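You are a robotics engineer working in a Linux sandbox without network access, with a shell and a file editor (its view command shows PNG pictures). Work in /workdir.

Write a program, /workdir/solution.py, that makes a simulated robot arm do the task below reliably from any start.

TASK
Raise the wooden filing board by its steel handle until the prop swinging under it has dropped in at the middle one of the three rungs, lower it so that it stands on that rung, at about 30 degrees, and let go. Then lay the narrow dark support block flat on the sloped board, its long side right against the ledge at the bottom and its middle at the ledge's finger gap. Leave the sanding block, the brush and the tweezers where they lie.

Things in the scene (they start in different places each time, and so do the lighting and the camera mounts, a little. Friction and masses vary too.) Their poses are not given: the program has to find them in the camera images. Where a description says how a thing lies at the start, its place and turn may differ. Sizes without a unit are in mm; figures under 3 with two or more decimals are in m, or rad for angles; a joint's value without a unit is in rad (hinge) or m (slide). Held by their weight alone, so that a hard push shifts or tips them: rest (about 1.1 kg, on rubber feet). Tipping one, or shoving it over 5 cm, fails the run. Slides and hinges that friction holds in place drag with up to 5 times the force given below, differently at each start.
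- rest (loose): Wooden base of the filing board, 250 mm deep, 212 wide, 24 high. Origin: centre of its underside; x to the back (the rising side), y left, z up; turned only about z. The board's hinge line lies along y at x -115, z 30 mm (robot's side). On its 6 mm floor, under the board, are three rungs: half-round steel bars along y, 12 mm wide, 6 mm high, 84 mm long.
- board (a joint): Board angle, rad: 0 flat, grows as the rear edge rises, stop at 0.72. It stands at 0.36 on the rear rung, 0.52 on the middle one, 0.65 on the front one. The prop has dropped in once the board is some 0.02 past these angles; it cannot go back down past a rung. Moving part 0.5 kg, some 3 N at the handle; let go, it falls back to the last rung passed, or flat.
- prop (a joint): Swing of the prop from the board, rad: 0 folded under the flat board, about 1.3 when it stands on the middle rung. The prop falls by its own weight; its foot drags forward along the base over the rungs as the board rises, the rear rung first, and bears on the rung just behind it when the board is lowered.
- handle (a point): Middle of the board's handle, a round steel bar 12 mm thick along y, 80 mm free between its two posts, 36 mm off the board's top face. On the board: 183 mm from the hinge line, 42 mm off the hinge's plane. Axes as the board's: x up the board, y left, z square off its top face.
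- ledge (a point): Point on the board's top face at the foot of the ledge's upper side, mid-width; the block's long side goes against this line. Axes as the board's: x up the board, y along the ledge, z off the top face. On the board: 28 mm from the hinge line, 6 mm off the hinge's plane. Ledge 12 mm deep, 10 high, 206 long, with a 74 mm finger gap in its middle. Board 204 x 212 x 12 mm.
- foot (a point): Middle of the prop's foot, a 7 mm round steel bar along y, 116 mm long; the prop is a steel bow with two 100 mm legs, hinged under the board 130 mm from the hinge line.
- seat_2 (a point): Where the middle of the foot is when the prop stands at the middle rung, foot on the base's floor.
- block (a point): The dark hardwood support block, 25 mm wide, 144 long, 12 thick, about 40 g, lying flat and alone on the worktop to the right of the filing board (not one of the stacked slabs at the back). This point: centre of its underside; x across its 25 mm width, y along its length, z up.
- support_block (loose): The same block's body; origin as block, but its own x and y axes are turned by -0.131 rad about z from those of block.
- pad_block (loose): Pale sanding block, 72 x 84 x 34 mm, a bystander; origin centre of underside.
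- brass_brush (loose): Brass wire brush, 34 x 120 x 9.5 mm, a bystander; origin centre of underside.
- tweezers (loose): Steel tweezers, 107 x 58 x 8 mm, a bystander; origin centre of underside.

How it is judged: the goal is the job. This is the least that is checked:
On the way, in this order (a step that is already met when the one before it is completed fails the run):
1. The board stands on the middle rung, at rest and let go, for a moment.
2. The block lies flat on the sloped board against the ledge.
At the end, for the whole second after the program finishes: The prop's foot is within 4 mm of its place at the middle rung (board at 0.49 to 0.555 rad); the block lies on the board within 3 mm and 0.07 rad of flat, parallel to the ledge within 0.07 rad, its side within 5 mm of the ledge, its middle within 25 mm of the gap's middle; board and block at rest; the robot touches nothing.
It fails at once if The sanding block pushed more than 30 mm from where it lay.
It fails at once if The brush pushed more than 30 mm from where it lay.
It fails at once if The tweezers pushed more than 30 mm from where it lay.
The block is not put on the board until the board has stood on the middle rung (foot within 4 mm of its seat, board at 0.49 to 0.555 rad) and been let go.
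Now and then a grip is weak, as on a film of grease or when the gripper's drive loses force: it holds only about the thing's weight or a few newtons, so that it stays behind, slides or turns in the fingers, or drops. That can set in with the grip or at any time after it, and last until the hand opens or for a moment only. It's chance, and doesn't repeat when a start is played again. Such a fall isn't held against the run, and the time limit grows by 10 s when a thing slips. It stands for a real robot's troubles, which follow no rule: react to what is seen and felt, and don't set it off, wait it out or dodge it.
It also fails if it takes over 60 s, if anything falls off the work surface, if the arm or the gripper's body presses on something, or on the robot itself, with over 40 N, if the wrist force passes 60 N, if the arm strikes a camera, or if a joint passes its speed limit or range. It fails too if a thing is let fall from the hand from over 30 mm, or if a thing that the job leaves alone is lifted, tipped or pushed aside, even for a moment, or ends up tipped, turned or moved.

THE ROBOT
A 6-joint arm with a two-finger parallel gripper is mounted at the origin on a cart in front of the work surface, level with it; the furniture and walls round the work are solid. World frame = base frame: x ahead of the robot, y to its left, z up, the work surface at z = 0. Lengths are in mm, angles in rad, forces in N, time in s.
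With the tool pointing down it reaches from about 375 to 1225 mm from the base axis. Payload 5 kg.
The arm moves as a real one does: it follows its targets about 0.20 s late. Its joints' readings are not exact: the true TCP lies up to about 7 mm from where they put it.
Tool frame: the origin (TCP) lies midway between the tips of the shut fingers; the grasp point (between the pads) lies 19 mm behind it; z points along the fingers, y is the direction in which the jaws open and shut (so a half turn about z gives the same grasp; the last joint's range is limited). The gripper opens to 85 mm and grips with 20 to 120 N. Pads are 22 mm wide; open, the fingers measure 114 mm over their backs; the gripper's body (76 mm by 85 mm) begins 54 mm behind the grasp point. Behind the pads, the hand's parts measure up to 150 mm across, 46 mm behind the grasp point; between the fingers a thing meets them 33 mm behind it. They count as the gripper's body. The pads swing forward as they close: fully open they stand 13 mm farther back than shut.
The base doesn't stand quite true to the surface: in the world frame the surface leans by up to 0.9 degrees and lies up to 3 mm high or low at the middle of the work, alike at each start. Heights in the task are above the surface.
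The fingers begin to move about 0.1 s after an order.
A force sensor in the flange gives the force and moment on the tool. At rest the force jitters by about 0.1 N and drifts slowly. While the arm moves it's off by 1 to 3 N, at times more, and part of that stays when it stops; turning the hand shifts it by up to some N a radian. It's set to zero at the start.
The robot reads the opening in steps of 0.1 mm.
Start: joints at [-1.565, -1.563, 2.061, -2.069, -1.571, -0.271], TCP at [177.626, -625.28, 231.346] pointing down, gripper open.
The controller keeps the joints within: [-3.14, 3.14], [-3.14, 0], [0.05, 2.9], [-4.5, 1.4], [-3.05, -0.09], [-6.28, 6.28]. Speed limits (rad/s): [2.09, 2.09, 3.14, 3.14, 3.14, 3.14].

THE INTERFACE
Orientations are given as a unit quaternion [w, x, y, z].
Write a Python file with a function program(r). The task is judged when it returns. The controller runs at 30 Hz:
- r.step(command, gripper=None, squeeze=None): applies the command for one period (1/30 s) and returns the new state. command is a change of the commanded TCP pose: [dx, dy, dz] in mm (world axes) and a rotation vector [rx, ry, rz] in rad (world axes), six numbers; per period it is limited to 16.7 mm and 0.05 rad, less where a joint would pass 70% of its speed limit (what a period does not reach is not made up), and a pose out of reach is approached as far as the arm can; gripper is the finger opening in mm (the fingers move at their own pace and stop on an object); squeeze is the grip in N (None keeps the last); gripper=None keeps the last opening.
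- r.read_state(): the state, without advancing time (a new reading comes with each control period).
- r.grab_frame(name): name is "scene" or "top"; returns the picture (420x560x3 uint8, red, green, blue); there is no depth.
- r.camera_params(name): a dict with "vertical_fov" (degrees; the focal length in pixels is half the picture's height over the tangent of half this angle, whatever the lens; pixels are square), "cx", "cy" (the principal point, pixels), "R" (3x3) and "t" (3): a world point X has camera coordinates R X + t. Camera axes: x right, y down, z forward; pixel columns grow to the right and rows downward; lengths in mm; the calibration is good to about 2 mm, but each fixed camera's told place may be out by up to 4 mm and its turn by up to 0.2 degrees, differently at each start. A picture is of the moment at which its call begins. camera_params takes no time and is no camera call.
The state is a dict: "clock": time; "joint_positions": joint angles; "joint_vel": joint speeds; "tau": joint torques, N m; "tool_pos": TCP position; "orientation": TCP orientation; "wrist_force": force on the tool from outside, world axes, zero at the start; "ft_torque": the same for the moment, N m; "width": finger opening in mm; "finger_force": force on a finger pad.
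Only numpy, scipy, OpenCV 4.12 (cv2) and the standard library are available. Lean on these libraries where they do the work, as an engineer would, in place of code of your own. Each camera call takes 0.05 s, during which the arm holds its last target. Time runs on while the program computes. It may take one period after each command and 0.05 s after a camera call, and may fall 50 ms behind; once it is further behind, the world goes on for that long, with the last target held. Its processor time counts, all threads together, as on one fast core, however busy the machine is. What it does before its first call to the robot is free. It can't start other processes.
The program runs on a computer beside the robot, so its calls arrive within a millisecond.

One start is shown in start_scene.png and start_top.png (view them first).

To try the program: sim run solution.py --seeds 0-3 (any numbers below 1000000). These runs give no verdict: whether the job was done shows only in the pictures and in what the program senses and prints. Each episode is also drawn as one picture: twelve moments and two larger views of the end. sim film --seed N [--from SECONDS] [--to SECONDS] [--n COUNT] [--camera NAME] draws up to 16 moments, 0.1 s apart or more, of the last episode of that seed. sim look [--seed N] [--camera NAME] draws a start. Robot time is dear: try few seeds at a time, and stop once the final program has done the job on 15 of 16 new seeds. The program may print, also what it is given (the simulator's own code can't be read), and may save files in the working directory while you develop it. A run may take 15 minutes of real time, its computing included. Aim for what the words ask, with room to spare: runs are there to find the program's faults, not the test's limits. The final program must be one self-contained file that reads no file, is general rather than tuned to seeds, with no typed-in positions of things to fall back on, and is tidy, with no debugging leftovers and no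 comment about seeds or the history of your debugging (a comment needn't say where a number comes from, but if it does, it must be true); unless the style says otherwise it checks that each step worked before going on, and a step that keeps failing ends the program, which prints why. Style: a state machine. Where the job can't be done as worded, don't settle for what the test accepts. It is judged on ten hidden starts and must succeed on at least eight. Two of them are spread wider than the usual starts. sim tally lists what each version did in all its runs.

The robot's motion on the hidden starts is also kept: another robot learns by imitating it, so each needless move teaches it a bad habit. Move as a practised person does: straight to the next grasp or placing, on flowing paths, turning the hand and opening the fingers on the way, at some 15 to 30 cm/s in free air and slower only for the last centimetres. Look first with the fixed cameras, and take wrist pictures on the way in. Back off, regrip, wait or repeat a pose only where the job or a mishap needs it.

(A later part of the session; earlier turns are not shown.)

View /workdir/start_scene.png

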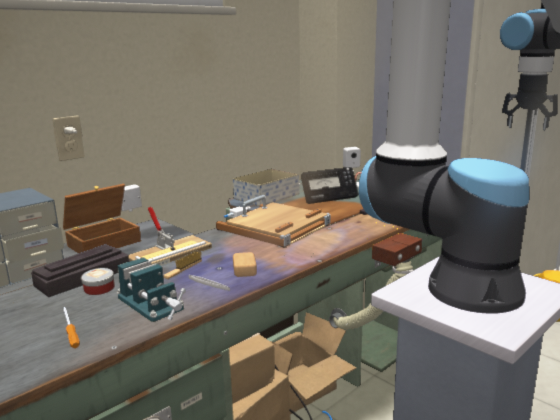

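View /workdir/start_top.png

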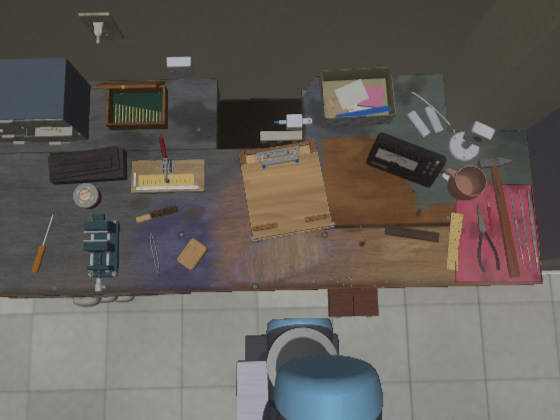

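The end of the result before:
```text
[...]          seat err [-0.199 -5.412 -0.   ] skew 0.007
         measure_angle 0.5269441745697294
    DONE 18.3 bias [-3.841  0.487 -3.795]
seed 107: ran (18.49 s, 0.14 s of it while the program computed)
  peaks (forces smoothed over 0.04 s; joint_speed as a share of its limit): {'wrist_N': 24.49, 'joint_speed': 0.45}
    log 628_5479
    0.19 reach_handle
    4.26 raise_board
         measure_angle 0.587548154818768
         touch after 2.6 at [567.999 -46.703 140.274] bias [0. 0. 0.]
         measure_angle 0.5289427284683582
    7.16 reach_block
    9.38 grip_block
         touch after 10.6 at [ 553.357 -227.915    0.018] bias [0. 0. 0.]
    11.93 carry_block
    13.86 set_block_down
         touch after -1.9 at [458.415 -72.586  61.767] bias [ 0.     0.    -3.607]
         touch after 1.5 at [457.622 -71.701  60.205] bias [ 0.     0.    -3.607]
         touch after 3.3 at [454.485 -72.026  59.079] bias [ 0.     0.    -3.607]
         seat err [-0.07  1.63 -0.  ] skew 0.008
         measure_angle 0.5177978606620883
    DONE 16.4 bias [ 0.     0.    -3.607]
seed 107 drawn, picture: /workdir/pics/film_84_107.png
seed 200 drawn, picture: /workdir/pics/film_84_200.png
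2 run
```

```bash
cd /workdir && awk 'length>100' solution.py | head; grep -n -i -E 'seed|debug|todo|open\(' solution.py; cat solution.py
```

```text
623:    def open(self, opening):
805:        self.arm.open(NARROW_OPENING - 10)
816:        arm.open(WIDE_OPENING)
913:        arm.open(NARROW_OPENING)
930:        arm.open(NARROW_OPENING)
"""Prop the filing board on its middle rung, then lay the support block against its ledge.

The fixed cameras find the board and the block and check each result; the wrist force
closes the last few millimetres. Lengths are in mm, angles in rad, forces in N.
"""
from collections import Counter
from functools import partial
from itertools import product

import cv2
import numpy as np
from scipy.interpolate import BSpline
from scipy.optimize import least_squares, linprog
from scipy.spatial.transform import Rotation, Slerp

cv2.setNumThreads(1)
X, Y, Z = np.eye(3)
RIGHT, REAR, LEFT, FRONT = range(4)

# The filing board. Board frame: origin on the hinge line, x up the board, z off its face.
HINGE_HEIGHT = 30.0
BOARD_X = (-4.0, 200.0)
BOARD_HALF_WIDTH = 106.0
BOARD_TOP = 6.0
LEDGE_X = (16.0, 28.0)
LEDGE_Y = (37.0, 103.0)     # each half, from the middle of the finger gap
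LEDGE_TOP = 16.0
HANDLE = np.array([183.0, 0.0, 42.0])
HANDLE_THICK = 12.0
MIDDLE_RUNG, FRONT_RUNG = 0.52, 0.65
RUNG_TOLERANCE = 0.022      # on the measured angle of the board standing on a rung
DROPPED_IN = 0.56           # past this angle the prop is surely in at the middle rung
RAISED = 0.59               # what the lift aims for, well short of the front rung

# The block. Block frame: origin under its middle, x across it, y along it.
BLOCK_WIDTH, BLOCK_LENGTH, BLOCK_THICK = 25.0, 144.0, 12.0
BLOCK_TINT = np.array([0.32, 0.34, 0.48])   # its red, green and blue over the board's
BLOCK_MATCH = 0.66          # the least match in a picture that counts as the block
BLOCK_SEAT = np.array([LEDGE_X[1] + BLOCK_WIDTH / 2, 0.0, BOARD_TOP])   # in the board frame

# The robot.
PERIOD, LAG = 1 / 30, 0.19
SPEED, TURN_SPEED, ACCELERATION = 280.0, 1.05, 800.0
JOINT_SPEEDS = np.array([2.09, 2.09, 3.14, 3.14])
TOUCH_SPEED = 6.0           # the arm is stiff and late: much faster, a touch is a knock
FIRST_DOUBT, LATER_DOUBT = 7.0, 3.0     # in a surface's height, before and after one was felt
BUMP_FORCE = 25.0
ELBOW_LIMIT = 2.885
PAD_DEPTH = 19.0
TIP_HEIGHT = 2.0            # of the fingertips over the underside of the block they hold
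WIDE_OPENING, NARROW_OPENING = 58.0, 42.0
SQUEEZE = 30.0
TRIES = 5


class Failure(Exception):
    """The job cannot go on; the message says why."""


# ---------------------------------------------------------------- geometry

def turn(axis, angle):
    return Rotation.from_rotvec(axis * angle).as_matrix()


class Frame:
    """A pose: origin p, and axes in the columns of R."""

    def __init__(self, p, R):
        self.p, self.R = np.array(p, float), np.array(R, float)

    def at(self, local):
        return self.p + np.asarray(local) @ self.R.T

    def local(self, world):
        return (np.asarray(world) - self.p) @ self.R

    def moved(self, shift):
        return Frame(self.p + shift, self.R)

    def placed(self, x, y, yaw, z=0.0):
        """The frame at (x, y, z) of this one, turned about its z."""
        return Frame(self.at([x, y, z]), self.R @ turn(Z, yaw))

    def raised(self, angle):
        """This frame hinged up about its y."""
        return Frame(self.p, self.R @ turn(Y, -angle))


WORLD = Frame(np.zeros(3), np.eye(3))


def hand_axes(axes, near):
    """Fingers down the z of `axes`, jaws along its x; of the two ways, that closer to `near`."""
    ways = [axes @ np.array([[0, s, 0], [s, 0, 0], [0, 0, -1]]) for s in (1, -1)]
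    return max(ways, key=lambda R: np.trace(R.T @ near))


def main_joints(tips, pointing):
    """The first four joints' angles for TCP positions and finger directions (rows),
    from the link lengths of a UR10e."""
    shoulder, upper, fore, offset, wrist, tool = 180.7, 612.7, 571.55, 174.15, 119.85, 289.05
    centre = tips - tool * pointing
    x, y, _ = centre.T
    base = np.arctan2(y, x) - np.arcsin(np.minimum(offset / np.hypot(x, y), 1))
    side = np.column_stack([-np.sin(base), np.cos(base), np.zeros_like(base)])
    link = np.cross(pointing, side)
    link /= np.linalg.norm(link, axis=1, keepdims=True)
    span = centre - wrist * link - offset * side - shoulder * Z
    cosine = ((span ** 2).sum(1) - upper ** 2 - fore ** 2) / (2 * upper * fore)
    elbow = np.arccos(cosine.clip(-1, 1))
    lift = (np.arctan2(span[:, 2], np.cross(span, side)[:, 2])
            + np.arctan2(fore * np.sin(elbow), upper + fore * np.cos(elbow)))
    pitch = np.arctan2(link[:, 2], np.cross(link, side)[:, 2])
    return np.column_stack([base, -lift, elbow, lift - elbow - pitch - np.pi / 2])


def within_reach(hand, shifts):
    """The hand pose, stood up as far as it takes for the elbow to allow all these shifts."""
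    axis = np.cross(hand.R[:, 2], -Z)
    for share in np.linspace(0, 1, 26):
        pose = Frame(hand.p, turn(axis, share) @ hand.R)
        if main_joints(pose.p + shifts, pose.R[:, 2])[:, 2].max() < ELBOW_LIMIT:
            break
    return pose


def tip_rise(opening, lean):
    """How far the lowest fingertip stands above the TCP of a hand that leans along its jaws.
    The pads swing back on their links as they open."""
    link, pivot, tip = 57.5, 5.5, 5.0
    setback = (np.sqrt(link ** 2 - (BLOCK_WIDTH / 2 - pivot) ** 2)
               - np.sqrt(link ** 2 - (opening / 2 - pivot) ** 2))
    return setback * np.cos(lean) - (opening / 2 + tip) * abs(np.sin(lean))


def finger_points(opening):
    """Outermost points of the fingers, in the tool frame."""
    return np.array([(x, s * (opening / 2 + out), z) for x in (-11, 11) for s in (-1, 1)
                     for out, z in ((0, 0), (8, 0), (15, -25))])


def hand_points(opening):
    """The same with the knuckles and the gripper's body."""
    knuckle = 64 + 0.13 * opening
    return np.vstack([finger_points(opening), *product((-20, 20), (-knuckle, knuckle), [-65]),
                      *product((-38, 38), (-43, 43), [-73])])


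def board_clearance(board, points):
    """Distance of world points from the board, its ledge, its handle and its base."""
    base = board.raised(-np.arcsin(board.R[2, 0]))
    boxes = [(base, (-12, 0, -60), (238, BOARD_HALF_WIDTH + 4, 0)),
             (board, (BOARD_X[0], 0, -100), (BOARD_X[1], BOARD_HALF_WIDTH + 4, BOARD_TOP)),
             (board, (LEDGE_X[0], LEDGE_Y[0], 0), (LEDGE_X[1], LEDGE_Y[1], LEDGE_TOP)),
             (board, (HANDLE[0] - 6, 0, 0), (HANDLE[0] + 6, 52, HANDLE[2] + 6))]
    distances = []
    for frame, low, high in boxes:
        local = frame.local(points)
        local[..., 1] = np.abs(local[..., 1])
        distances.append(np.linalg.norm(local - local.clip(low, high), axis=-1))
    return np.min(distances, axis=0)


def block_grasp(block, near, along, lean):
    """The hand's pose on the block, `along` the tool's x from its middle."""
    axes = hand_axes(block.R, near) @ turn(X, lean)
    height = TIP_HEIGHT - tip_rise(BLOCK_WIDTH, lean)
    return Frame(block.p + along * axes[:, 0] + height * block.R[:, 2], axes)


def choose_grasp(block, board, near, on_worktop):
    """(along, lean, opening) for the block: upright at its middle where the hand has room,
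    else leaning away from the board or nearer one end."""
    def room(choice, points_of):
        """Over the fingers' whole way in as they close, with a margin to either side."""
        along, lean, opening = choice
        sweep = np.vstack([points_of(width) + side * X for side in (-6, 6)
                           for width in np.linspace(BLOCK_THICK, opening, 4)])
        return board_clearance(board, block_grasp(block, near, along, lean).at(sweep)).min()

    def cost(choice):
        along, lean, opening = choice
        return (0.01 * abs(along) + 0.03 * max(abs(along) - 25, 0) * (5 if on_worktop else 1)
                + 3 * abs(lean) + 0.5 * (opening < openings[0]))

    wanted = 8.0 if on_worktop else TIP_HEIGHT - 0.5
    leans = np.linspace(-0.24, 0.24, 7) if on_worktop else (0.0,)
    openings = (WIDE_OPENING, NARROW_OPENING) if on_worktop else (NARROW_OPENING,)
    best, least = None, np.inf
    for choice in sorted(product(range(-60, 61, 5), leans, openings), key=cost):
        if cost(choice) >= least:
            break
        total = cost(choice) + 8.0 * max(1 - room(choice, hand_points) / wanted, 0)
        if total < least:
            best, least = choice, total
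    if room(best, finger_points) == 0:
        raise Failure("the block lies where the fingers have no room to take it")
    return best


def resting_frame(board, level):
    """How a block lies that is over the level frame: as low as worktop and board let it."""
    spots = np.array([(u, v, 0) for u in (-11, 0, 11) for v in np.linspace(-70, 70, 21)])
    local = board.local(level.at(spots))
    up = board.R[2]
    rise = (BOARD_TOP - local[:, 2]) / up[2]
    along = local[:, 0] + rise * up[0]
    heights = rise * ((BOARD_X[0] < along) & (along < BOARD_X[1])
                      & (np.abs(local[:, 1]) < BOARD_HALF_WIDTH))
    rows = np.column_stack([spots[:, :2], np.ones(len(spots))])
    slope_x, slope_y, height = linprog([0, 0, 1], -rows, -heights, bounds=(None, None)).x
    normal, length = np.array([-slope_x, -slope_y, 1]), np.array([0, 1, slope_y])
    axes = np.column_stack([np.cross(length, normal), length, normal])
    return Frame(level.p + height * Z, level.R @ (axes / np.linalg.norm(axes, axis=0)))


# ---------------------------------------------------------------- vision

class View:
    """One picture with its calibration."""

    def __init__(self, image, params):
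        self.image = image.astype(np.float32)
        f = image.shape[0] / 2 / np.tan(np.radians(params["vertical_fov"]) / 2)
        lens = np.array([[f, 0, params["cx"]], [0, f, params["cy"]], [0, 0, 1]])
        self.axes = np.asarray(params["R"])
        self.eye = -self.axes.T @ params["t"]
        self.matrix = lens @ np.column_stack([self.axes, params["t"]])

    def project(self, points):
        h = points @ self.matrix[:, :3].T + self.matrix[:, 3]
        return h[..., :2] / h[..., 2:]

    def sample(self, pixels):
        return cv2.remap(self.image, pixels.astype(np.float32), None, cv2.INTER_LINEAR,
                         borderMode=cv2.BORDER_REPLICATE)

    def colour(self, points):
        return np.median(self.sample(self.project(points)[None])[0], axis=0)

    def plan(self, frame, reach, cell):
        """The frame's xy plane seen square on: rows along x, columns along y, from -reach."""
        plane = np.vstack([np.column_stack([cell * frame.R[:, 1], cell * frame.R[:, 0],
                                            frame.at([-reach, -reach, 0])]), [0, 0, 1]])
        size = int(2 * reach / cell) + 1
        return cv2.warpPerspective(self.image, self.matrix @ plane, (size, size),
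                                   flags=cv2.INTER_LINEAR | cv2.WARP_INVERSE_MAP,
                                   borderMode=cv2.BORDER_REPLICATE)


# A shade maps colours to a number that is higher on the thing looked for than beside it.

def brightness(rgb):
    return np.log(rgb[..., 0] + rgb[..., 1] + 20)


def darkness(rgb):
    return -np.log(rgb[..., 0] + 10)


def likeness(colour):
    wanted = np.log(np.float32(colour) + 20)
    return lambda rgb: -np.sqrt(np.square(np.log(rgb + 20) - wanted) @ np.ones(3, np.float32))


def face_colour(view, board):
    return view.colour(board.at([(x, y, BOARD_TOP) for x in (70, 100, 130) for y in (0, 40, 80)]))


def silhouette(eye, xs, ys, zs):
    """A box's outline as seen from `eye`, anticlockwise: right, rear, left and front edge."""
    (x0, x1), (y0, y1), trim = xs, ys, 3.0
    ends = [[(x0 + trim, y0), (x1 - trim, y0)], [(x1, y0 + trim), (x1, y1 - trim)],
            [(x1 - trim, y1), (x0 + trim, y1)], [(x0, y1 - trim), (x0, y0 + trim)]]
    side_shows = [eye[1] < y0, eye[0] > x1, eye[1] > y1, eye[0] < x0]
    return [[(*end, zs[0] if shows else zs[1]) for end in edge]
            for edge, shows in zip(ends, side_shows)]


def edge_points(segments, spacing=4.0):
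    """Points spread over the segments, and the segments' direction at each."""
    points, along = [], []
    for a, b in np.asarray(segments, float):
        length = np.linalg.norm(b - a)
        n = max(2, int(length / spacing))
        points.append(a + np.outer((np.arange(n) + 0.5) / n, b - a))
        along.append(np.tile((b - a) / length, (n, 1)))
    return np.vstack(points), np.vstack(along)


def board_edges(view, board, rim_sides):
    """Where the board's face ends in the picture: at the chosen sides of its rim and at the
    two ledge halves."""
    eye = board.local(view.eye)
    rim = silhouette(eye, BOARD_X, (-BOARD_HALF_WIDTH, BOARD_HALF_WIDTH), (BOARD_TOP, BOARD_TOP))
    segments = [rim[side] for side in rim_sides]
    for ys in (LEDGE_Y, (-LEDGE_Y[1], -LEDGE_Y[0])):
        ledge = silhouette(eye, LEDGE_X, ys, (BOARD_TOP, LEDGE_TOP))
        segments += [ledge[side][::-1] for side in (REAR, FRONT)]
    return edge_points(segments)


def edge_steps(view, frame, edges, shade, reach):
    """Per edge point: its pixel, its outward normal, and how much `shade` falls across the
    edge at each of the offsets (returned too) within `reach` pixels along that normal."""
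    points, along = edges
    pixels = view.project(frame.at(points))
    tangent = view.project(frame.at(points + along)) - pixels
    normal = tangent[:, ::-1] * [-1, 1] / np.linalg.norm(tangent, axis=1, keepdims=True)
    offsets = np.arange(-reach - 0.75, reach + 0.76, 0.25)
    profile = shade(view.sample(pixels[:, None] + offsets[:, None] * normal[:, None]))
    return pixels, normal, offsets[3:-3], profile[:, :-6] - profile[:, 6:]


def fit_edges(view, frame_of, guess, edges, shade, reaches=(3.0, 2.0, 1.5)):
    """Refine the parameters of `frame_of` until the edges lie on those in the picture.
    Returns them and the share of the edges that was found."""
    params = np.array(guess, float)
    for reach in reaches:
        pixels, normal, offsets, steps = edge_steps(view, frame_of(*params), edges, shade, reach)
        peak, strength = offsets[steps.argmax(1)], steps.max(1)
        found = (strength > 0.08) & (np.abs(peak) < reach)
        if found.sum() < 10:
            return params, 0.0
        weight = (steps - 0.6 * strength[:, None]).clip(0) * (np.abs(offsets - peak[:, None]) <= 1)
        centre = weight[found] @ offsets / weight[found].sum(1)
        points, normal = edges[0][found], normal[found]
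        seen = pixels[found] + normal * centre[:, None]

        def miss(q):
            return np.sum((view.project(frame_of(*q).at(points)) - seen) * normal, axis=1)

        # The faint pull towards the guess holds what the visible edges leave free.
        params = least_squares(lambda q: np.r_[miss(q), 0.02 * (q - guess)], params,
                               loss="soft_l1", f_scale=0.3, x_scale="jac", max_nfev=6).x
    return params, np.sum(np.abs(miss(params)) < 0.8) / len(found)
< truncated lines 343-650 >
        self.height_doubt = FIRST_DOUBT
        self.grip = None            # the hand's pose in the board's frame, on the handle
        self.hand_angle = 0.0       # how far the hand has gone round the hinge
        self.off_centre = 0.0       # where the block is held, along the tool's x from its middle
        self.lean = 0.0             # of the hand as it takes the block

    def run(self):
        state, visits = self.look, Counter()
        while state is not None:
            visits[state] += 1
            if visits[state] > TRIES:
                raise Failure(f"the step '{state.__name__}' was tried {TRIES} times in vain")
            state = state()

    # Helpers.

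    def felt_board(self, angle=None):
        """The board's frame in the arm's own readings."""
        return self.flat.moved(self.bias).raised(self.angle if angle is None else angle)

    def measure_angle(self):
        for _ in range(TRIES):
            angle = self.gauge.angle(self.arm.view("scene"))
            if angle is not None:
                return angle
        raise Failure("the scene camera cannot make out the board")

    def refit_board(self, view):
        """Allow for the base having been nudged, if enough of the board shows."""
        flat, share = fit_board(view, self.flat, self.angle)
        if share > 0.6:
            self.flat = flat

    def travel(self, goal, arrive, opening, end_speed=0.0, draw_out=True):
        """Move the empty hand to the goal, clear of the board. False after a bump."""
        leave = self.way_out(35.0 if draw_out and self.hemmed_in() else 0.0)
        path = arch(self.arm.target, goal, leave, arrive, self.felt_board(), hand_points(opening))
        return self.arm.follow(path, end_speed=end_speed, gripper=opening)

    def carry(self, goal, width, arrive):
        """Bring the block, held across `width`, to the goal. False after a bump or a slip."""
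        block = product(np.linspace(-76, 76, 9) - self.off_centre, (-width / 2, width / 2),
                        [TIP_HEIGHT])
        path = arch(self.arm.target, goal, self.way_out(25.0), arrive, self.felt_board(),
                    np.vstack([hand_points(width), *block]))
        return self.arm.follow(path, end_speed=TOUCH_SPEED, holding=width)

    def dip(self, hand):
        """How much sooner the block meets the board if the hand is not quite square to it."""
        return 20 * np.linalg.norm(np.cross(hand.R[:, 2], self.felt_board().R[:, 2]))

    def hemmed_in(self):
        tips = self.arm.target.p
        return tips[2] < 25 or board_clearance(self.felt_board(), tips) < 35

    def way_out(self, distance):
        return -distance * self.arm.target.R[:, 2]

    def swing(self, angle, speed, end_speed=0.0):
        """Take the handle round the hinge. False if it was lost or the board stuck."""
        boards = [self.felt_board(a) for a in np.linspace(self.hand_angle, angle, 40)]
        path = path_through([Frame(b.at(self.grip.p), b.R @ self.grip.R) for b in boards])
        self.hand_angle = angle
        return self.arm.follow(path, speed, end_speed, holding=HANDLE_THICK)

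    def block_is_seated(self):
        board = self.flat.raised(self.angle)
        up, aside, off = board.local(self.block.p) - BLOCK_SEAT
        skew = np.linalg.norm(np.cross(self.block.R[:, 1], board.R[:, 1]))
        return abs(up) < 3.0 and abs(aside) < 16 and abs(off) < 2.0 and skew < 0.04

    def block_is_perched(self):
        """Whether the block was seen overlapping the ledge, so cannot be lying flat."""
        return self.block.p[2] > 1 and (self.flat.raised(self.angle).local(self.block.p)[0]
                                        < BLOCK_SEAT[0] - 5)

    # States: the board.

    def look(self):
        view = self.arm.view("top")
        self.flat = find_flat_board(view)
        if self.flat is None:
            print("The board was not found.")
            return self.look
        for shade in (1.0, 0.75, 1.3):      # how dark the block looks depends on the light
            self.block_colour = shade * BLOCK_TINT * face_colour(view, self.flat)
            self.block, on_edge = find_block(view, self.flat, self.flat.at([40, -300, 0]), 280,
                                             self.block_colour)
            if self.block is not None and not on_edge and self.block.p[2] < 1:
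                break
        else:
            print("The block was not found.")
            return self.look
        self.clear_spot = self.block
        self.gauge = BoardGauge(self.arm.view("scene"), self.flat)
        return self.reach_handle

    def reach_handle(self):
        arm, board = self.arm, self.felt_board()
        goal = Frame(board.at(HANDLE - PAD_DEPTH * Z), hand_axes(board.R, arm.target.R))
        arrive = board.R[:, 2] * min(60.0, 0.4 * np.linalg.norm(goal.p - arm.target.p))
        if not self.travel(goal, arrive, WIDE_OPENING, draw_out=False):
            return self.reassess_board
        arm.settle(8.0)
        return self.grip_handle

    def grip_handle(self):
        """Close gently, and centre the hand on the bar when the first pad meets it."""
        arm = self.arm
        up_board = self.felt_board().R[:, 0]
        pushes = []
        for opening in np.arange(38.0, HANDLE_THICK - 4, -1.5):
            arm.step(gripper=opening)
            pushes.append(arm.force @ up_board)
            push = pushes[-1] - np.median(pushes[-8:])
            if abs(push) > 2.5:
                shift = np.sign(push) * max(arm.width - HANDLE_THICK + 1, 0) / 2 * up_board
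                self.bias += shift
                arm.step(arm.target.moved(shift))
                arm.settle(3.0)
                break
        arm.close()
        if not arm.holds(HANDLE_THICK):
            return self.reassess_board
        board = self.felt_board()
        self.grip = Frame(board.local(arm.target.p), board.R.T @ arm.target.R)
        self.hand_angle = self.angle
        return self.raise_board

    def raise_board(self):
        """Lift until the camera agrees that the prop has dropped in: the bar may have slid."""
        goal = RAISED
        for _ in range(3):
            if not self.swing(goal, 130.0):
                break
            self.arm.settle(2.5)
            self.angle = self.measure_angle()
            if not self.arm.holds(HANDLE_THICK) or self.angle < goal - 0.15:
                break
            if self.angle > DROPPED_IN:
                return self.lower_board
            goal += min(RAISED - 0.01 - self.angle, 0.05)
        return self.reassess_board

    def lower_board(self):
        """Lower until the rung takes the weight."""
        arm = self.arm
        slid = max(self.hand_angle - self.angle - 0.012, 0.0)
        if not self.swing(MIDDLE_RUNG + 0.012 + slid, 60.0, TOUCH_SPEED):
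            return self.reassess_board
        radius, travel = np.linalg.norm(HANDLE), 10.0
        down = self.felt_board(MIDDLE_RUNG).R @ np.cross(Y, HANDLE) / radius
        if arm.touch(down, travel, 4.0, 0.0) is None and arm.holds(HANDLE_THICK):
            self.hand_angle -= travel / radius
            if self.measure_angle() < MIDDLE_RUNG - 0.025:
                return self.raise_board
        return self.release_handle

    def release_handle(self):
        self.arm.open(NARROW_OPENING - 10)
        self.angle = self.measure_angle()
        if abs(self.angle - MIDDLE_RUNG) > RUNG_TOLERANCE:
            return self.reassess_board
        self.angle = MIDDLE_RUNG
        return self.reach_block

    def reassess_board(self):
        """After a slip or a miss: let go and see where the board has come to stand."""
        print("The handle slipped or the board did not seat: looking again.")
        arm = self.arm
        arm.open(WIDE_OPENING)
        arm.settle(1.0)
        self.angle = max(self.measure_angle(), 0.0)
        self.refit_board(arm.view("top"))
        if self.angle > FRONT_RUNG - 0.03:
            raise Failure("the board stands on the front rung and cannot go back down")
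        if abs(self.angle - MIDDLE_RUNG) > RUNG_TOLERANCE:
            return self.reach_handle
        self.angle = MIDDLE_RUNG
        return self.reach_block

    # States: the block.

    def reach_block(self):
        """Come down over the block, to just above the surface it lies on."""
        arm = self.arm
        block = self.block.moved(self.bias)
        normal = block.R[:, 2]
        self.off_centre, self.lean, opening = choose_grasp(block, self.felt_board(), arm.target.R,
                                                           on_worktop=self.block.p[2] < 1)
        goal = within_reach(block_grasp(block, arm.target.R, self.off_centre, self.lean),
                            np.outer([-5, 40], normal))
        tips = block.local(goal.p)[2] + tip_rise(opening, self.lean)
        goal = goal.moved((self.height_doubt - tips) * normal)
        if not self.travel(goal, -55 * goal.R[:, 2], opening, TOUCH_SPEED):
            return self.seek_block
        return self.grip_block

    def grip_block(self):
        """Feel for the surface with the fingertips, and close just above it."""
        arm = self.arm
        normal, rise = self.block.R[:, 2], tip_rise(arm.width, self.lean)
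        height = TIP_HEIGHT - tip_rise(BLOCK_WIDTH, self.lean)
        contact = arm.touch(-normal, 2.5 * self.height_doubt, 5.0, max(height + rise, 1.0))
        block = self.block.moved(self.bias)
        if contact is None:     # a leaning block has air under its middle
            arm.step(arm.target.moved((height - block.local(arm.target.p)[2]) * normal))
        elif self.height_doubt == FIRST_DOUBT:
            self.bias += normal * (block.local(contact)[2] + rise)
            self.height_doubt = LATER_DOUBT
        arm.step()
        self.refit_board(arm.view("top"))
        arm.close()
        if arm.holds(BLOCK_THICK) or (arm.holds(BLOCK_WIDTH) and self.block_is_perched()):
            return self.lay_block_flat
        return self.carry_block if arm.holds(BLOCK_WIDTH) else self.seek_block

    def lay_block_flat(self):
        """A block that fell askew or onto its narrow side goes back to the clear spot it came
        from, to be taken afresh. One held by its narrow side is leant over so as to tip flat."""
        arm, board = self.arm, self.felt_board()
        on_edge = arm.holds(BLOCK_THICK)
        spot = self.clear_spot.moved(self.bias)
        goals = []
        for lean in (-0.65, 0.65) if on_edge else (0.0,):
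            axes = hand_axes(spot.raised(lean).R, arm.target.R)
            tips = spot.p + self.off_centre * axes[:, 0] + 20 * Z
            goals.append(within_reach(Frame(tips, axes), np.outer([-15, 40], Z)))
        # Clear of the board first, then leaning fully, then leaning towards the robot.
        goal = min(goals, key=lambda g: (board_clearance(board, g.at(hand_points(25))).min() < 10,
                                         round(-g.R[2, 2], 2), np.hypot(*g.at([0, 0, -100])[:2])))
        if self.carry(goal, BLOCK_THICK if on_edge else BLOCK_WIDTH, 40 * Z):
            arm.touch(-Z, 25.0, 5.0, 12.0 if on_edge else 4.0)
            arm.settle(3.0)
        return self.seek_block

    def carry_block(self):
        """Bring the block to just above the board and just short of the ledge."""
        arm, board = self.arm, self.felt_board()
        up_board, across, normal = board.R.T
        axes = hand_axes(board.R, arm.target.R)
        aside = np.clip(self.off_centre * axes[:, 0] @ across, -14, 14)     # stay in the gap
        seat = Frame(board.at(BLOCK_SEAT + [0, aside, TIP_HEIGHT]), axes)
        seat = within_reach(seat, np.array([-4 * (up_board + normal), 50 * normal]))
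        hover = seat.moved(5 * up_board + (4 + self.dip(seat)) * normal)
        if self.carry(hover, BLOCK_WIDTH, 10 * up_board + 25 * normal):
            return self.set_block_down
        return self.carry_block if arm.holds(BLOCK_WIDTH) else self.seek_block

    def set_block_down(self):
        """Down onto the board, then down the slope until the ledge stops the block."""
        arm, board = self.arm, self.felt_board()
        up_board, _, normal = board.R.T
        contact = arm.touch(-normal, 16.0, 5.0, 0.5)
        expected = BOARD_TOP + TIP_HEIGHT + self.dip(arm.target)
        if contact is not None and board.local(contact)[2] > expected + 2.5:
            # Too early: the block has shifted in the fingers. Press it flat.
            contact = arm.touch(-normal, 12.0, 14.0, 0.5)
        if not arm.holds(BLOCK_WIDTH):
            return self.seek_block
        if contact is None:
            raise Failure("the board was not felt under the block")
        arm.touch(-up_board, 16.0, 3.0, 0.0, speed=10.0)    # the camera checks the result
        return self.release_block

    def release_block(self):
        arm = self.arm
        arm.open(NARROW_OPENING)
        arm.follow(line(arm.target, self.way_out(85.0)))
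        arm.settle(5.0)
        return self.check_block

    def check_block(self):
        view = self.arm.view("top")
        seat = self.flat.raised(self.angle).placed(*BLOCK_SEAT[:2], 0, BOARD_TOP)
        self.block, match = fit_block(view, seat, self.block_colour)
        seen = match > BLOCK_MATCH - 0.15      # the hand hides its middle
        return self.finish if seen and self.block_is_seated() else self.seek_block

    def seek_block(self):
        """After a slip or a miss: find the block again, swinging aside if the arm hides it."""
        print("The block is neither in the hand nor in its place: looking again.")
        arm = self.arm
        start = arm.target
        arm.open(NARROW_OPENING)
        if self.hemmed_in():
            arm.follow(line(arm.target, self.way_out(60.0)))
        heading, home_heading = (np.arctan2(f.p[1], f.p[0]) for f in (start, self.home))
        spin = turn(Z, max(home_heading - heading, -0.35))
        aside = Frame([*(spin @ start.p)[:2], max(start.p[2], 130.0)],
                      hand_axes(self.flat.R, start.R))
        for lookout in (None, aside, self.home):
            if lookout is not None:
                self.travel(lookout, np.zeros(3), NARROW_OPENING)
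            arm.settle(2.0)
            view = arm.view("top")
            self.refit_board(view)
            self.block, on_edge = find_block(view, self.flat.raised(self.angle), start.p, 200,
                                             self.block_colour)
            if self.block is not None:
                return self.finish if self.block_is_seated() and not on_edge else self.reach_block
        raise Failure("the block was lost and cannot be seen anywhere")

    def finish(self):
        if abs(self.measure_angle() - MIDDLE_RUNG) > 2 * RUNG_TOLERANCE:
            raise Failure("the board no longer stands on the middle rung")
        print("The board stands on the middle rung and the block lies against the ledge.")
        return None


def program(r):
    try:
        Job(r).run()
    except Failure as why:
        print(f"Stopped: {why}.")
```

```bash
cd /workdir && sed -n 340,655p solution.py; python -m pyflakes solution.py 2>&1 | head
```

```bash
cd /workdir && sim run solution.py --seeds 300-307
```

```text
def candidates(view, plane, radius, size, cell, yaws, shade, score, count):
    """The best few distinct (x, y, yaw) within `radius` of the plane's origin by `score`,
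    a map over a plan view that looks at most `size` around each cell."""
    reach = cell * np.ceil((radius + size) / cell)
    plan = shade(view.plan(plane, reach, cell))
    middle = int(reach / cell)
    peaks = []
    for yaw in yaws:
        spin = cv2.getRotationMatrix2D((middle, middle), -np.degrees(yaw), 1)
        scores = score(cv2.warpAffine(plan, spin, plan.shape, borderMode=cv2.BORDER_REPLICATE))
        mask = cv2.circle(np.zeros(scores.shape, np.uint8), (middle, middle),
                          int(radius / cell), 1, -1)
        for _ in range(3):
            _, best, _, (j, i) = cv2.minMaxLoc(scores, mask)
            x, y, _ = turn(Z, yaw) @ [i * cell - reach, j * cell - reach, 0]
            peaks.append((best, x, y, yaw))
            cv2.circle(mask, (j, i), int(80 / cell), 0, -1)
    chosen = []
    for _, x, y, yaw in sorted(peaks, reverse=True):
        if len(chosen) < count and all(np.hypot(x - a, y - b) > 80 for a, b, _ in chosen):
            chosen.append((x, y, yaw))
    return chosen


def fit_board(view, flat, angle):
    """The board's frame at angle 0, refitted to a top view, and the share of its edges seen."""
    params, share = fit_edges(view, lambda *q: flat.placed(*q).raised(angle), np.zeros(3),
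                              board_edges(view, flat.raised(angle), (RIGHT, LEFT)), brightness)
    return flat.placed(*params), share


def find_flat_board(view):
    """The frame of the board lying flat, anywhere ahead of the robot, or None."""
    cell = 5.0
    x, y = np.meshgrid(np.arange(-15, 196, cell), np.abs(np.arange(-120, 121, cell)), indexing="ij")
    face = (x > BOARD_X[0]) & (y < BOARD_HALF_WIDTH)
    ledge = (x > LEDGE_X[0]) & (x < LEDGE_X[1]) & (y > LEDGE_Y[0])
    handle = (x > HANDLE[0]) & (y < 50)
    template = ((face & ~ledge) - 0.5 * handle).astype(np.float32)

    def score(plan):
        scores = cv2.matchTemplate(plan, template, cv2.TM_CCOEFF_NORMED)
        return np.pad(scores, ((3, 0), (24, 0)))    # from the template's corner to the hinge

    plane = WORLD.placed(520, 0, 0, HINGE_HEIGHT)
    guesses = candidates(view, plane.moved(BOARD_TOP * Z), 300, 200, cell,
                         np.arange(-0.72, 0.73, 0.06), brightness, score, 2)
    flat, share = max((fit_board(view, plane.placed(*guess), 0.0) for guess in guesses),
                      key=lambda fit: fit[1])
    return flat if share > 0.55 else None


def block_score(plan, width):
    """How much each cell of a 4 mm plan looks like the middle of a block lying along y."""
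    cells = 2 * int(width / 10) + 1
    core, side, end = (cv2.blur(plan, size) for size in ((11, cells), (11, 1), (3, cells)))
    inside = [np.roll(core, j, 1) for j in (-11, 0, 11)]
    around = [np.roll(side, (i, j), (0, 1)) for i in (-cells, cells) for j in (-11, 0, 11)]
    around += [np.roll(end, j, 1) for j in (-21, 21)]
    return np.min(inside, 0) - 0.5 * (np.max(around, 0) + np.mean(around, 0))


def fit_block(view, guess, colour, width=BLOCK_WIDTH, height=BLOCK_THICK):
    """The block's frame near the guess, in the same plane, and how good the match is:
    the share of its edges seen, less any mismatch in the colour of either end."""
    edges = edge_points(silhouette(guess.local(view.eye), (-width / 2, width / 2),
                                   (-BLOCK_LENGTH / 2, BLOCK_LENGTH / 2), (0, height)))
    params, share = fit_edges(view, guess.placed, np.zeros(3), edges, darkness, (5.0, 2.5, 1.5))
    block = guess.placed(*params)
    ends = [view.colour(block.at([(0, side * y, height) for y in range(50, 69, 3)]))
            for side in (-1, 1)]
    return block, share + min(likeness(colour)(np.array(ends)).min() + 0.2, 0)


def resting_on_sight_line(view, board, seen, yaw, height):
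    """How a block lies that shows at the point `seen`: the higher, the nearer the camera."""
    sight, block = seen - view.eye, WORLD
    for _ in range(2):
        middle = view.eye + sight * (block.p[2] + height / 2 - view.eye[2]) / sight[2]
        under = middle - block.R[:, 2] * height / 2
        block = resting_frame(board, WORLD.placed(*under[:2], yaw))
    return block


def find_block(view, board, around, radius, colour):
    """The frame of the block, on the worktop, on the board or leaning between them, and
    whether it stands on its narrow side. The frame is None if the block is not seen."""
    plane = WORLD.placed(*around[:2], 0, BLOCK_THICK)
    best, best_match = (None, False), BLOCK_MATCH
    for on_edge in (False, True):
        width, height = (BLOCK_THICK, BLOCK_WIDTH) if on_edge else (BLOCK_WIDTH, BLOCK_THICK)
        for x, y, yaw in candidates(view, plane, radius, 90, 4.0, np.arange(0, np.pi, np.pi / 32),
                                    likeness(colour), partial(block_score, width=width), 4):
            guess = resting_on_sight_line(view, board, plane.at([x, y, 0]), yaw, height)
            block, match = fit_block(view, guess, colour, width, height)
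            match -= 0.06 * on_edge     # seams and edges of the bench are narrow and dark too
            if match > 0.85:
                return block, on_edge
            if match > best_match:
                best, best_match = (block, on_edge), match
    return best


class BoardGauge:
    """Measures the board's angle with the scene camera, zeroed on the board lying flat."""

    def __init__(self, view, flat):
        self.flat = flat
        self.across = view.axes[:2]
        # On the near sides of the rim, the face runs into side faces of the same wood.
        self.edges = board_edges(view, flat, (RIGHT, REAR))
        params, _ = self.fit(view, list(product(range(-15, 16, 3), range(-15, 16, 3), [0.0])))
        self.flat = self.frame(*params[:2], 0.0)
        self.zero = params[2]

    def frame(self, right, down, angle):
        return self.flat.moved(np.array([right, down]) @ self.across).raised(angle)

    def fit(self, view, guesses):
        def contrast(guess):
            board = self.frame(*guess)
            steps = edge_steps(view, board, self.edges, likeness(face_colour(view, board)), 0.5)[3]
            return steps.max(1).clip(0, 0.25).mean()

        best = max(guesses, key=contrast)
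        return fit_edges(view, self.frame, best, self.edges,
                         likeness(face_colour(view, self.frame(*best))))

    def angle(self, view):
        """The board's angle, or None if it cannot be made out."""
        params, share = self.fit(view, [(0.0, 0.0, angle) for angle in np.arange(0, 0.73, 0.02)])
        return params[2] - self.zero if share > 0.4 else None


# ---------------------------------------------------------------- motion

def arch(start, goal, leave, arrive, board, body):
    """A smooth path that sets off along `leave`, comes in from `arrive` and turns the hand
    on the way: the shortest of its kind that the elbow allows and on which the points of
    `body` pass the board."""
    u = np.linspace(0, 1, 100)
    share = np.clip((u - 0.1) / 0.7, 0, 1)
    axes = Slerp([0, 1], Rotation.from_matrix([start.R, goal.R]))(share ** 2 * (3 - 2 * share))
    offsets = np.einsum("nij,kj->nki", axes.as_matrix(), body)
    basis = BSpline([0, 0, 0, 0, 1 / 3, 2 / 3, 1, 1, 1, 1], np.eye(6), 3)(u)
    out = leave / np.linalg.norm(leave) if leave.any() else Z
    paths = []
    for stretch, early, late, run_in in product(range(0, 121, 30), range(0, 101, 25),
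                                                range(0, 91, 30), (1, 2)):
        near, far = start.p + leave + stretch * out, goal.p + run_in * arrive
        paths.append(basis @ [start.p, near, near + 0.15 * (far - near) + early * Z,
                              far + 0.15 * (near - far) + late * Z, far, goal.p])
    lengths = np.linalg.norm(np.diff(paths, axis=1), axis=2).sum(1)
    best, best_merit = None, -np.inf
    for index in np.argsort(lengths):
        points = paths[index]
        room = board_clearance(board, points[:, None] + offsets).min(1)
        needed = np.full(len(u), 15.0)
        for end in (0, -1):     # less room will do where the path has to begin or end with less
            away = np.linalg.norm(points - points[end], axis=1)
            needed = np.minimum(needed, 0.6 * min(room[end], 15) + 0.1 * away)
        elbow = main_joints(points, axes.apply(Z))[:, 2].max()
        margin = min(np.min(room - needed), 500 * (ELBOW_LIMIT + 0.01 - elbow))
        if margin >= 0:
            return points, axes
        merit = margin - 0.03 * lengths[index]
        if merit > best_merit:
            best, best_merit = points, merit
    return best, axes


def path_through(frames):
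    return np.array([f.p for f in frames]), Rotation.from_matrix([f.R for f in frames])


def line(start, shift):
    return path_through([start.moved(share * shift) for share in np.linspace(0, 1, 30)])


def timed(path, speed, end_speed):
    """The path's pose at each period, within the limits of speed and acceleration."""
    points, axes = path
    moves = np.diff(points, axis=0)
    turns = (axes[1:] * axes[:-1].inv()).magnitude()
    joints = np.abs(np.diff(main_joints(points, axes.apply(Z)), axis=0))
    seconds = np.maximum(turns / TURN_SPEED, (joints / (0.5 * JOINT_SPEEDS)).max(1))
    length = np.maximum(np.linalg.norm(moves, axis=1), seconds * SPEED) + 1e-6
    bend = np.linalg.norm(np.diff(moves / length[:, None], axis=0), axis=1) / length[1:]
    v = np.r_[0, np.minimum(speed, np.sqrt(1.5 * ACCELERATION / (bend + 1e-9))), end_speed]
    distance = np.r_[0, np.cumsum(length)]
    v = np.sqrt(np.min(v ** 2 + 2 * ACCELERATION * np.abs(distance[:, None] - distance), axis=1))
    times = np.r_[0, np.cumsum(2 * length / (v[1:] + v[:-1]))]
    ticks = np.linspace(0, times[-1], int(times[-1] / PERIOD) + 2)[1:]
    positions = np.column_stack([np.interp(ticks, times, column) for column in points.T])
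    return [Frame(p, R) for p, R in zip(positions, Slerp(times, axes)(ticks).as_matrix())]


class Arm:
    """The robot, driven by poses."""

    def __init__(self, robot):
        self.robot = robot
        self.state = robot.read_state()
        self.target = self.pose     # where it should go
        self.sent = self.pose       # how far its commands have got

    @property
    def pose(self):
        rotation = Rotation.from_quat(np.roll(self.state["orientation"], -1))
        return Frame(self.state["tool_pos"], rotation.as_matrix())

    @property
    def force(self):
        return np.asarray(self.state["wrist_force"])

    @property
    def width(self):
        return self.state["width"]

    def holds(self, thickness):
        return abs(self.width - thickness) < 5

    def view(self, camera):
        return View(self.robot.grab_frame(camera), self.robot.camera_params(camera))

    def step(self, target=None, gripper=None):
        """One period towards the target, by no more than the controller takes in full:
        what it cuts off is never made up."""
        self.target = target or self.target
        shift = self.target.p - self.sent.p
        rotation = Rotation.from_matrix(self.target.R @ self.sent.R.T).as_rotvec()
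        before, after = main_joints(np.array([self.sent.p, self.target.p]),
                                    np.array([self.sent.R[:, 2], self.target.R[:, 2]]))
        excess = max(1.0, np.linalg.norm(shift) / 15, np.linalg.norm(rotation) / 0.045,
                     *np.abs(after - before) / (0.65 * JOINT_SPEEDS * PERIOD))
        self.state = self.robot.step(np.r_[shift, rotation] / excess,
                                     gripper=gripper, squeeze=SQUEEZE)
        self.sent = Frame(self.sent.p + shift / excess, turn(rotation, 1 / excess) @ self.sent.R)

    def settle(self, within):
        """Let the arm catch up with its target."""
        for _ in range(15):
            if np.linalg.norm(self.pose.p - self.target.p) < within:
                return
            self.step()

    def follow(self, path, speed=SPEED, end_speed=0.0, gripper=None, holding=None):
        """Run along the path. False if the hand bumped into something or lost the thing of
        thickness `holding`; the target is then taken back to where the late arm is."""
        trail = [self.target]
        for target in timed(path, speed, end_speed):
            self.step(target, gripper)
            bumped = np.linalg.norm(self.force) > BUMP_FORCE
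            if bumped or (holding and not self.holds(holding)):
                for earlier in trail[::-1][:10 if bumped else 5]:
                    self.step(earlier)
                return False
            trail.append(target)
        return True

    def touch(self, direction, travel, threshold, back_off, speed=TOUCH_SPEED):
        """Creep on until something pushes back, then stand `back_off` short of it.
        Returns the point of contact, or None."""
        pushes = []
        for _ in range(int(travel / (speed * PERIOD))):
            self.step(self.target.moved(direction * speed * PERIOD))
            pushes.append(-self.force @ direction)
            if pushes[-1] - np.median(pushes) > threshold or pushes[-1] > BUMP_FORCE:
                contact = self.pose.p
                lead = max((self.target.p - contact) @ direction, speed * LAG)
                stand = self.target.moved(-direction * (lead + back_off))
                self.step(stand.moved(-2.0 * direction))    # cuts the late arm's overrun short
                self.step(stand)
                return contact
        return None

    def close(self):
        """Shut the fingers and wait until they stand still."""
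        widths = []
        while len(widths) < 6 or (np.ptp(widths[-3:]) > 0.3 and len(widths) < 45):
            self.step(gripper=0.0)
            widths.append(self.width)

    def open(self, opening):
        """Open the fingers and wait until they are nearly there."""
        for _ in range(45):
            self.step(gripper=opening)
            if self.width > opening - 8:
                return


# ---------------------------------------------------------------- the job

class Job:
    """The state machine: each state is a method that returns the next state."""

    def __init__(self, robot):
        self.arm = Arm(robot)
        self.home = self.arm.target
        self.flat = None            # the board's frame at angle 0, by the top camera
        self.gauge = None
        self.angle = 0.0            # the board's angle
        self.block = None           # the block's frame, by the top camera
        self.block_colour = None
        self.clear_spot = None      # where the block lay at the start
        self.bias = np.zeros(3)     # where the arm feels things, less where the camera sees them
        self.height_doubt = FIRST_DOUBT
        self.grip = None            # the hand's pose in the board's frame, on the handle
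        self.hand_angle = 0.0       # how far the hand has gone round the hinge
        self.off_centre = 0.0       # where the block is held, along the tool's x from its middle
        self.lean = 0.0             # of the hand as it takes the block

    def run(self):
        state, visits = self.look, Counter()
        while state is not None:
            visits[state] += 1
```

```text
seed 300: ran (17.5 s, 0.08 s of it while the program computed)
  peaks (forces smoothed over 0.04 s; joint_speed as a share of its limit): {'wrist_N': 20.69, 'joint_speed': 0.46}
  printed:
    The board stands on the middle rung and the block lies against the ledge.
seed 301: ran (17.99 s, 0.11 s of it while the program computed)
  peaks (forces smoothed over 0.04 s; joint_speed as a share of its limit): {'wrist_N': 24.42, 'joint_speed': 0.45}
  printed:
    The board stands on the middle rung and the block lies against the ledge.
seed 302: ran (23.62 s, 0.26 s of it while the program computed)
  peaks (forces smoothed over 0.04 s; joint_speed as a share of its limit): {'wrist_N': 23.08, 'joint_speed': 0.43}
  printed:
    The block is neither in the hand nor in its place: looking again.
    The board stands on the middle rung and the block lies against the ledge.
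seed 303: ran (18.23 s, 0.08 s of it while the program computed)
  peaks (forces smoothed over 0.04 s; joint_speed as a share of its limit): {'wrist_N': 23.18, 'joint_speed': 0.45}
  printed:
    The board stands on the middle rung and the block lies against the ledge.
seed 304: ran (17.87 s, 0.08 s of it while the program computed)
  peaks (forces smoothed over 0.04 s; joint_speed as a share of its limit): {'wrist_N': 22.95, 'joint_speed': 0.45}
  printed:
    The board stands on the middle rung and the block lies against the ledge.
seed 305: ran (23.12 s, 0.25 s of it while the program computed)
  peaks (forces smoothed over 0.04 s; joint_speed as a share of its limit): {'wrist_N': 19.97, 'joint_speed': 0.47}
  printed:
    The block is neither in the hand nor in its place: looking again.
    The board stands on the middle rung and the block lies against the ledge.
seed 306: ran (19.35 s, 0.1 s of it while the program computed)
  peaks (forces smoothed over 0.04 s; joint_speed as a share of its limit): {'wrist_N': 25.16, 'joint_speed': 0.47}
  printed:
    The board stands on the middle rung and the block lies against the ledge.
seed 307: ran (19.2 s, 0.08 s of it while the program computed)
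  peaks (forces smoothed over 0.04 s; joint_speed as a share of its limit): {'wrist_N': 17.96, 'joint_speed': 0.54}
  printed:
    The board stands on the middle rung and the block lies against the ledge.
seed 300 drawn, picture: /workdir/pics/film_92_300.png
seed 301 drawn, picture: /workdir/pics/film_92_301.png
seed 302 drawn, picture: /workdir/pics/film_92_302.png
seed 303 drawn, picture: /workdir/pics/film_92_303.png
seed 304 drawn, picture: /workdir/pics/film_92_304.png
seed 305 drawn, picture: /workdir/pics/film_92_305.png
seed 306 drawn, picture: /workdir/pics/film_92_306.png
seed 307 drawn, picture: /workdir/pics/film_92_307.png
8 run
```

View /workdir/pics/film_92_302.png

View /workdir/pics/film_92_305.png

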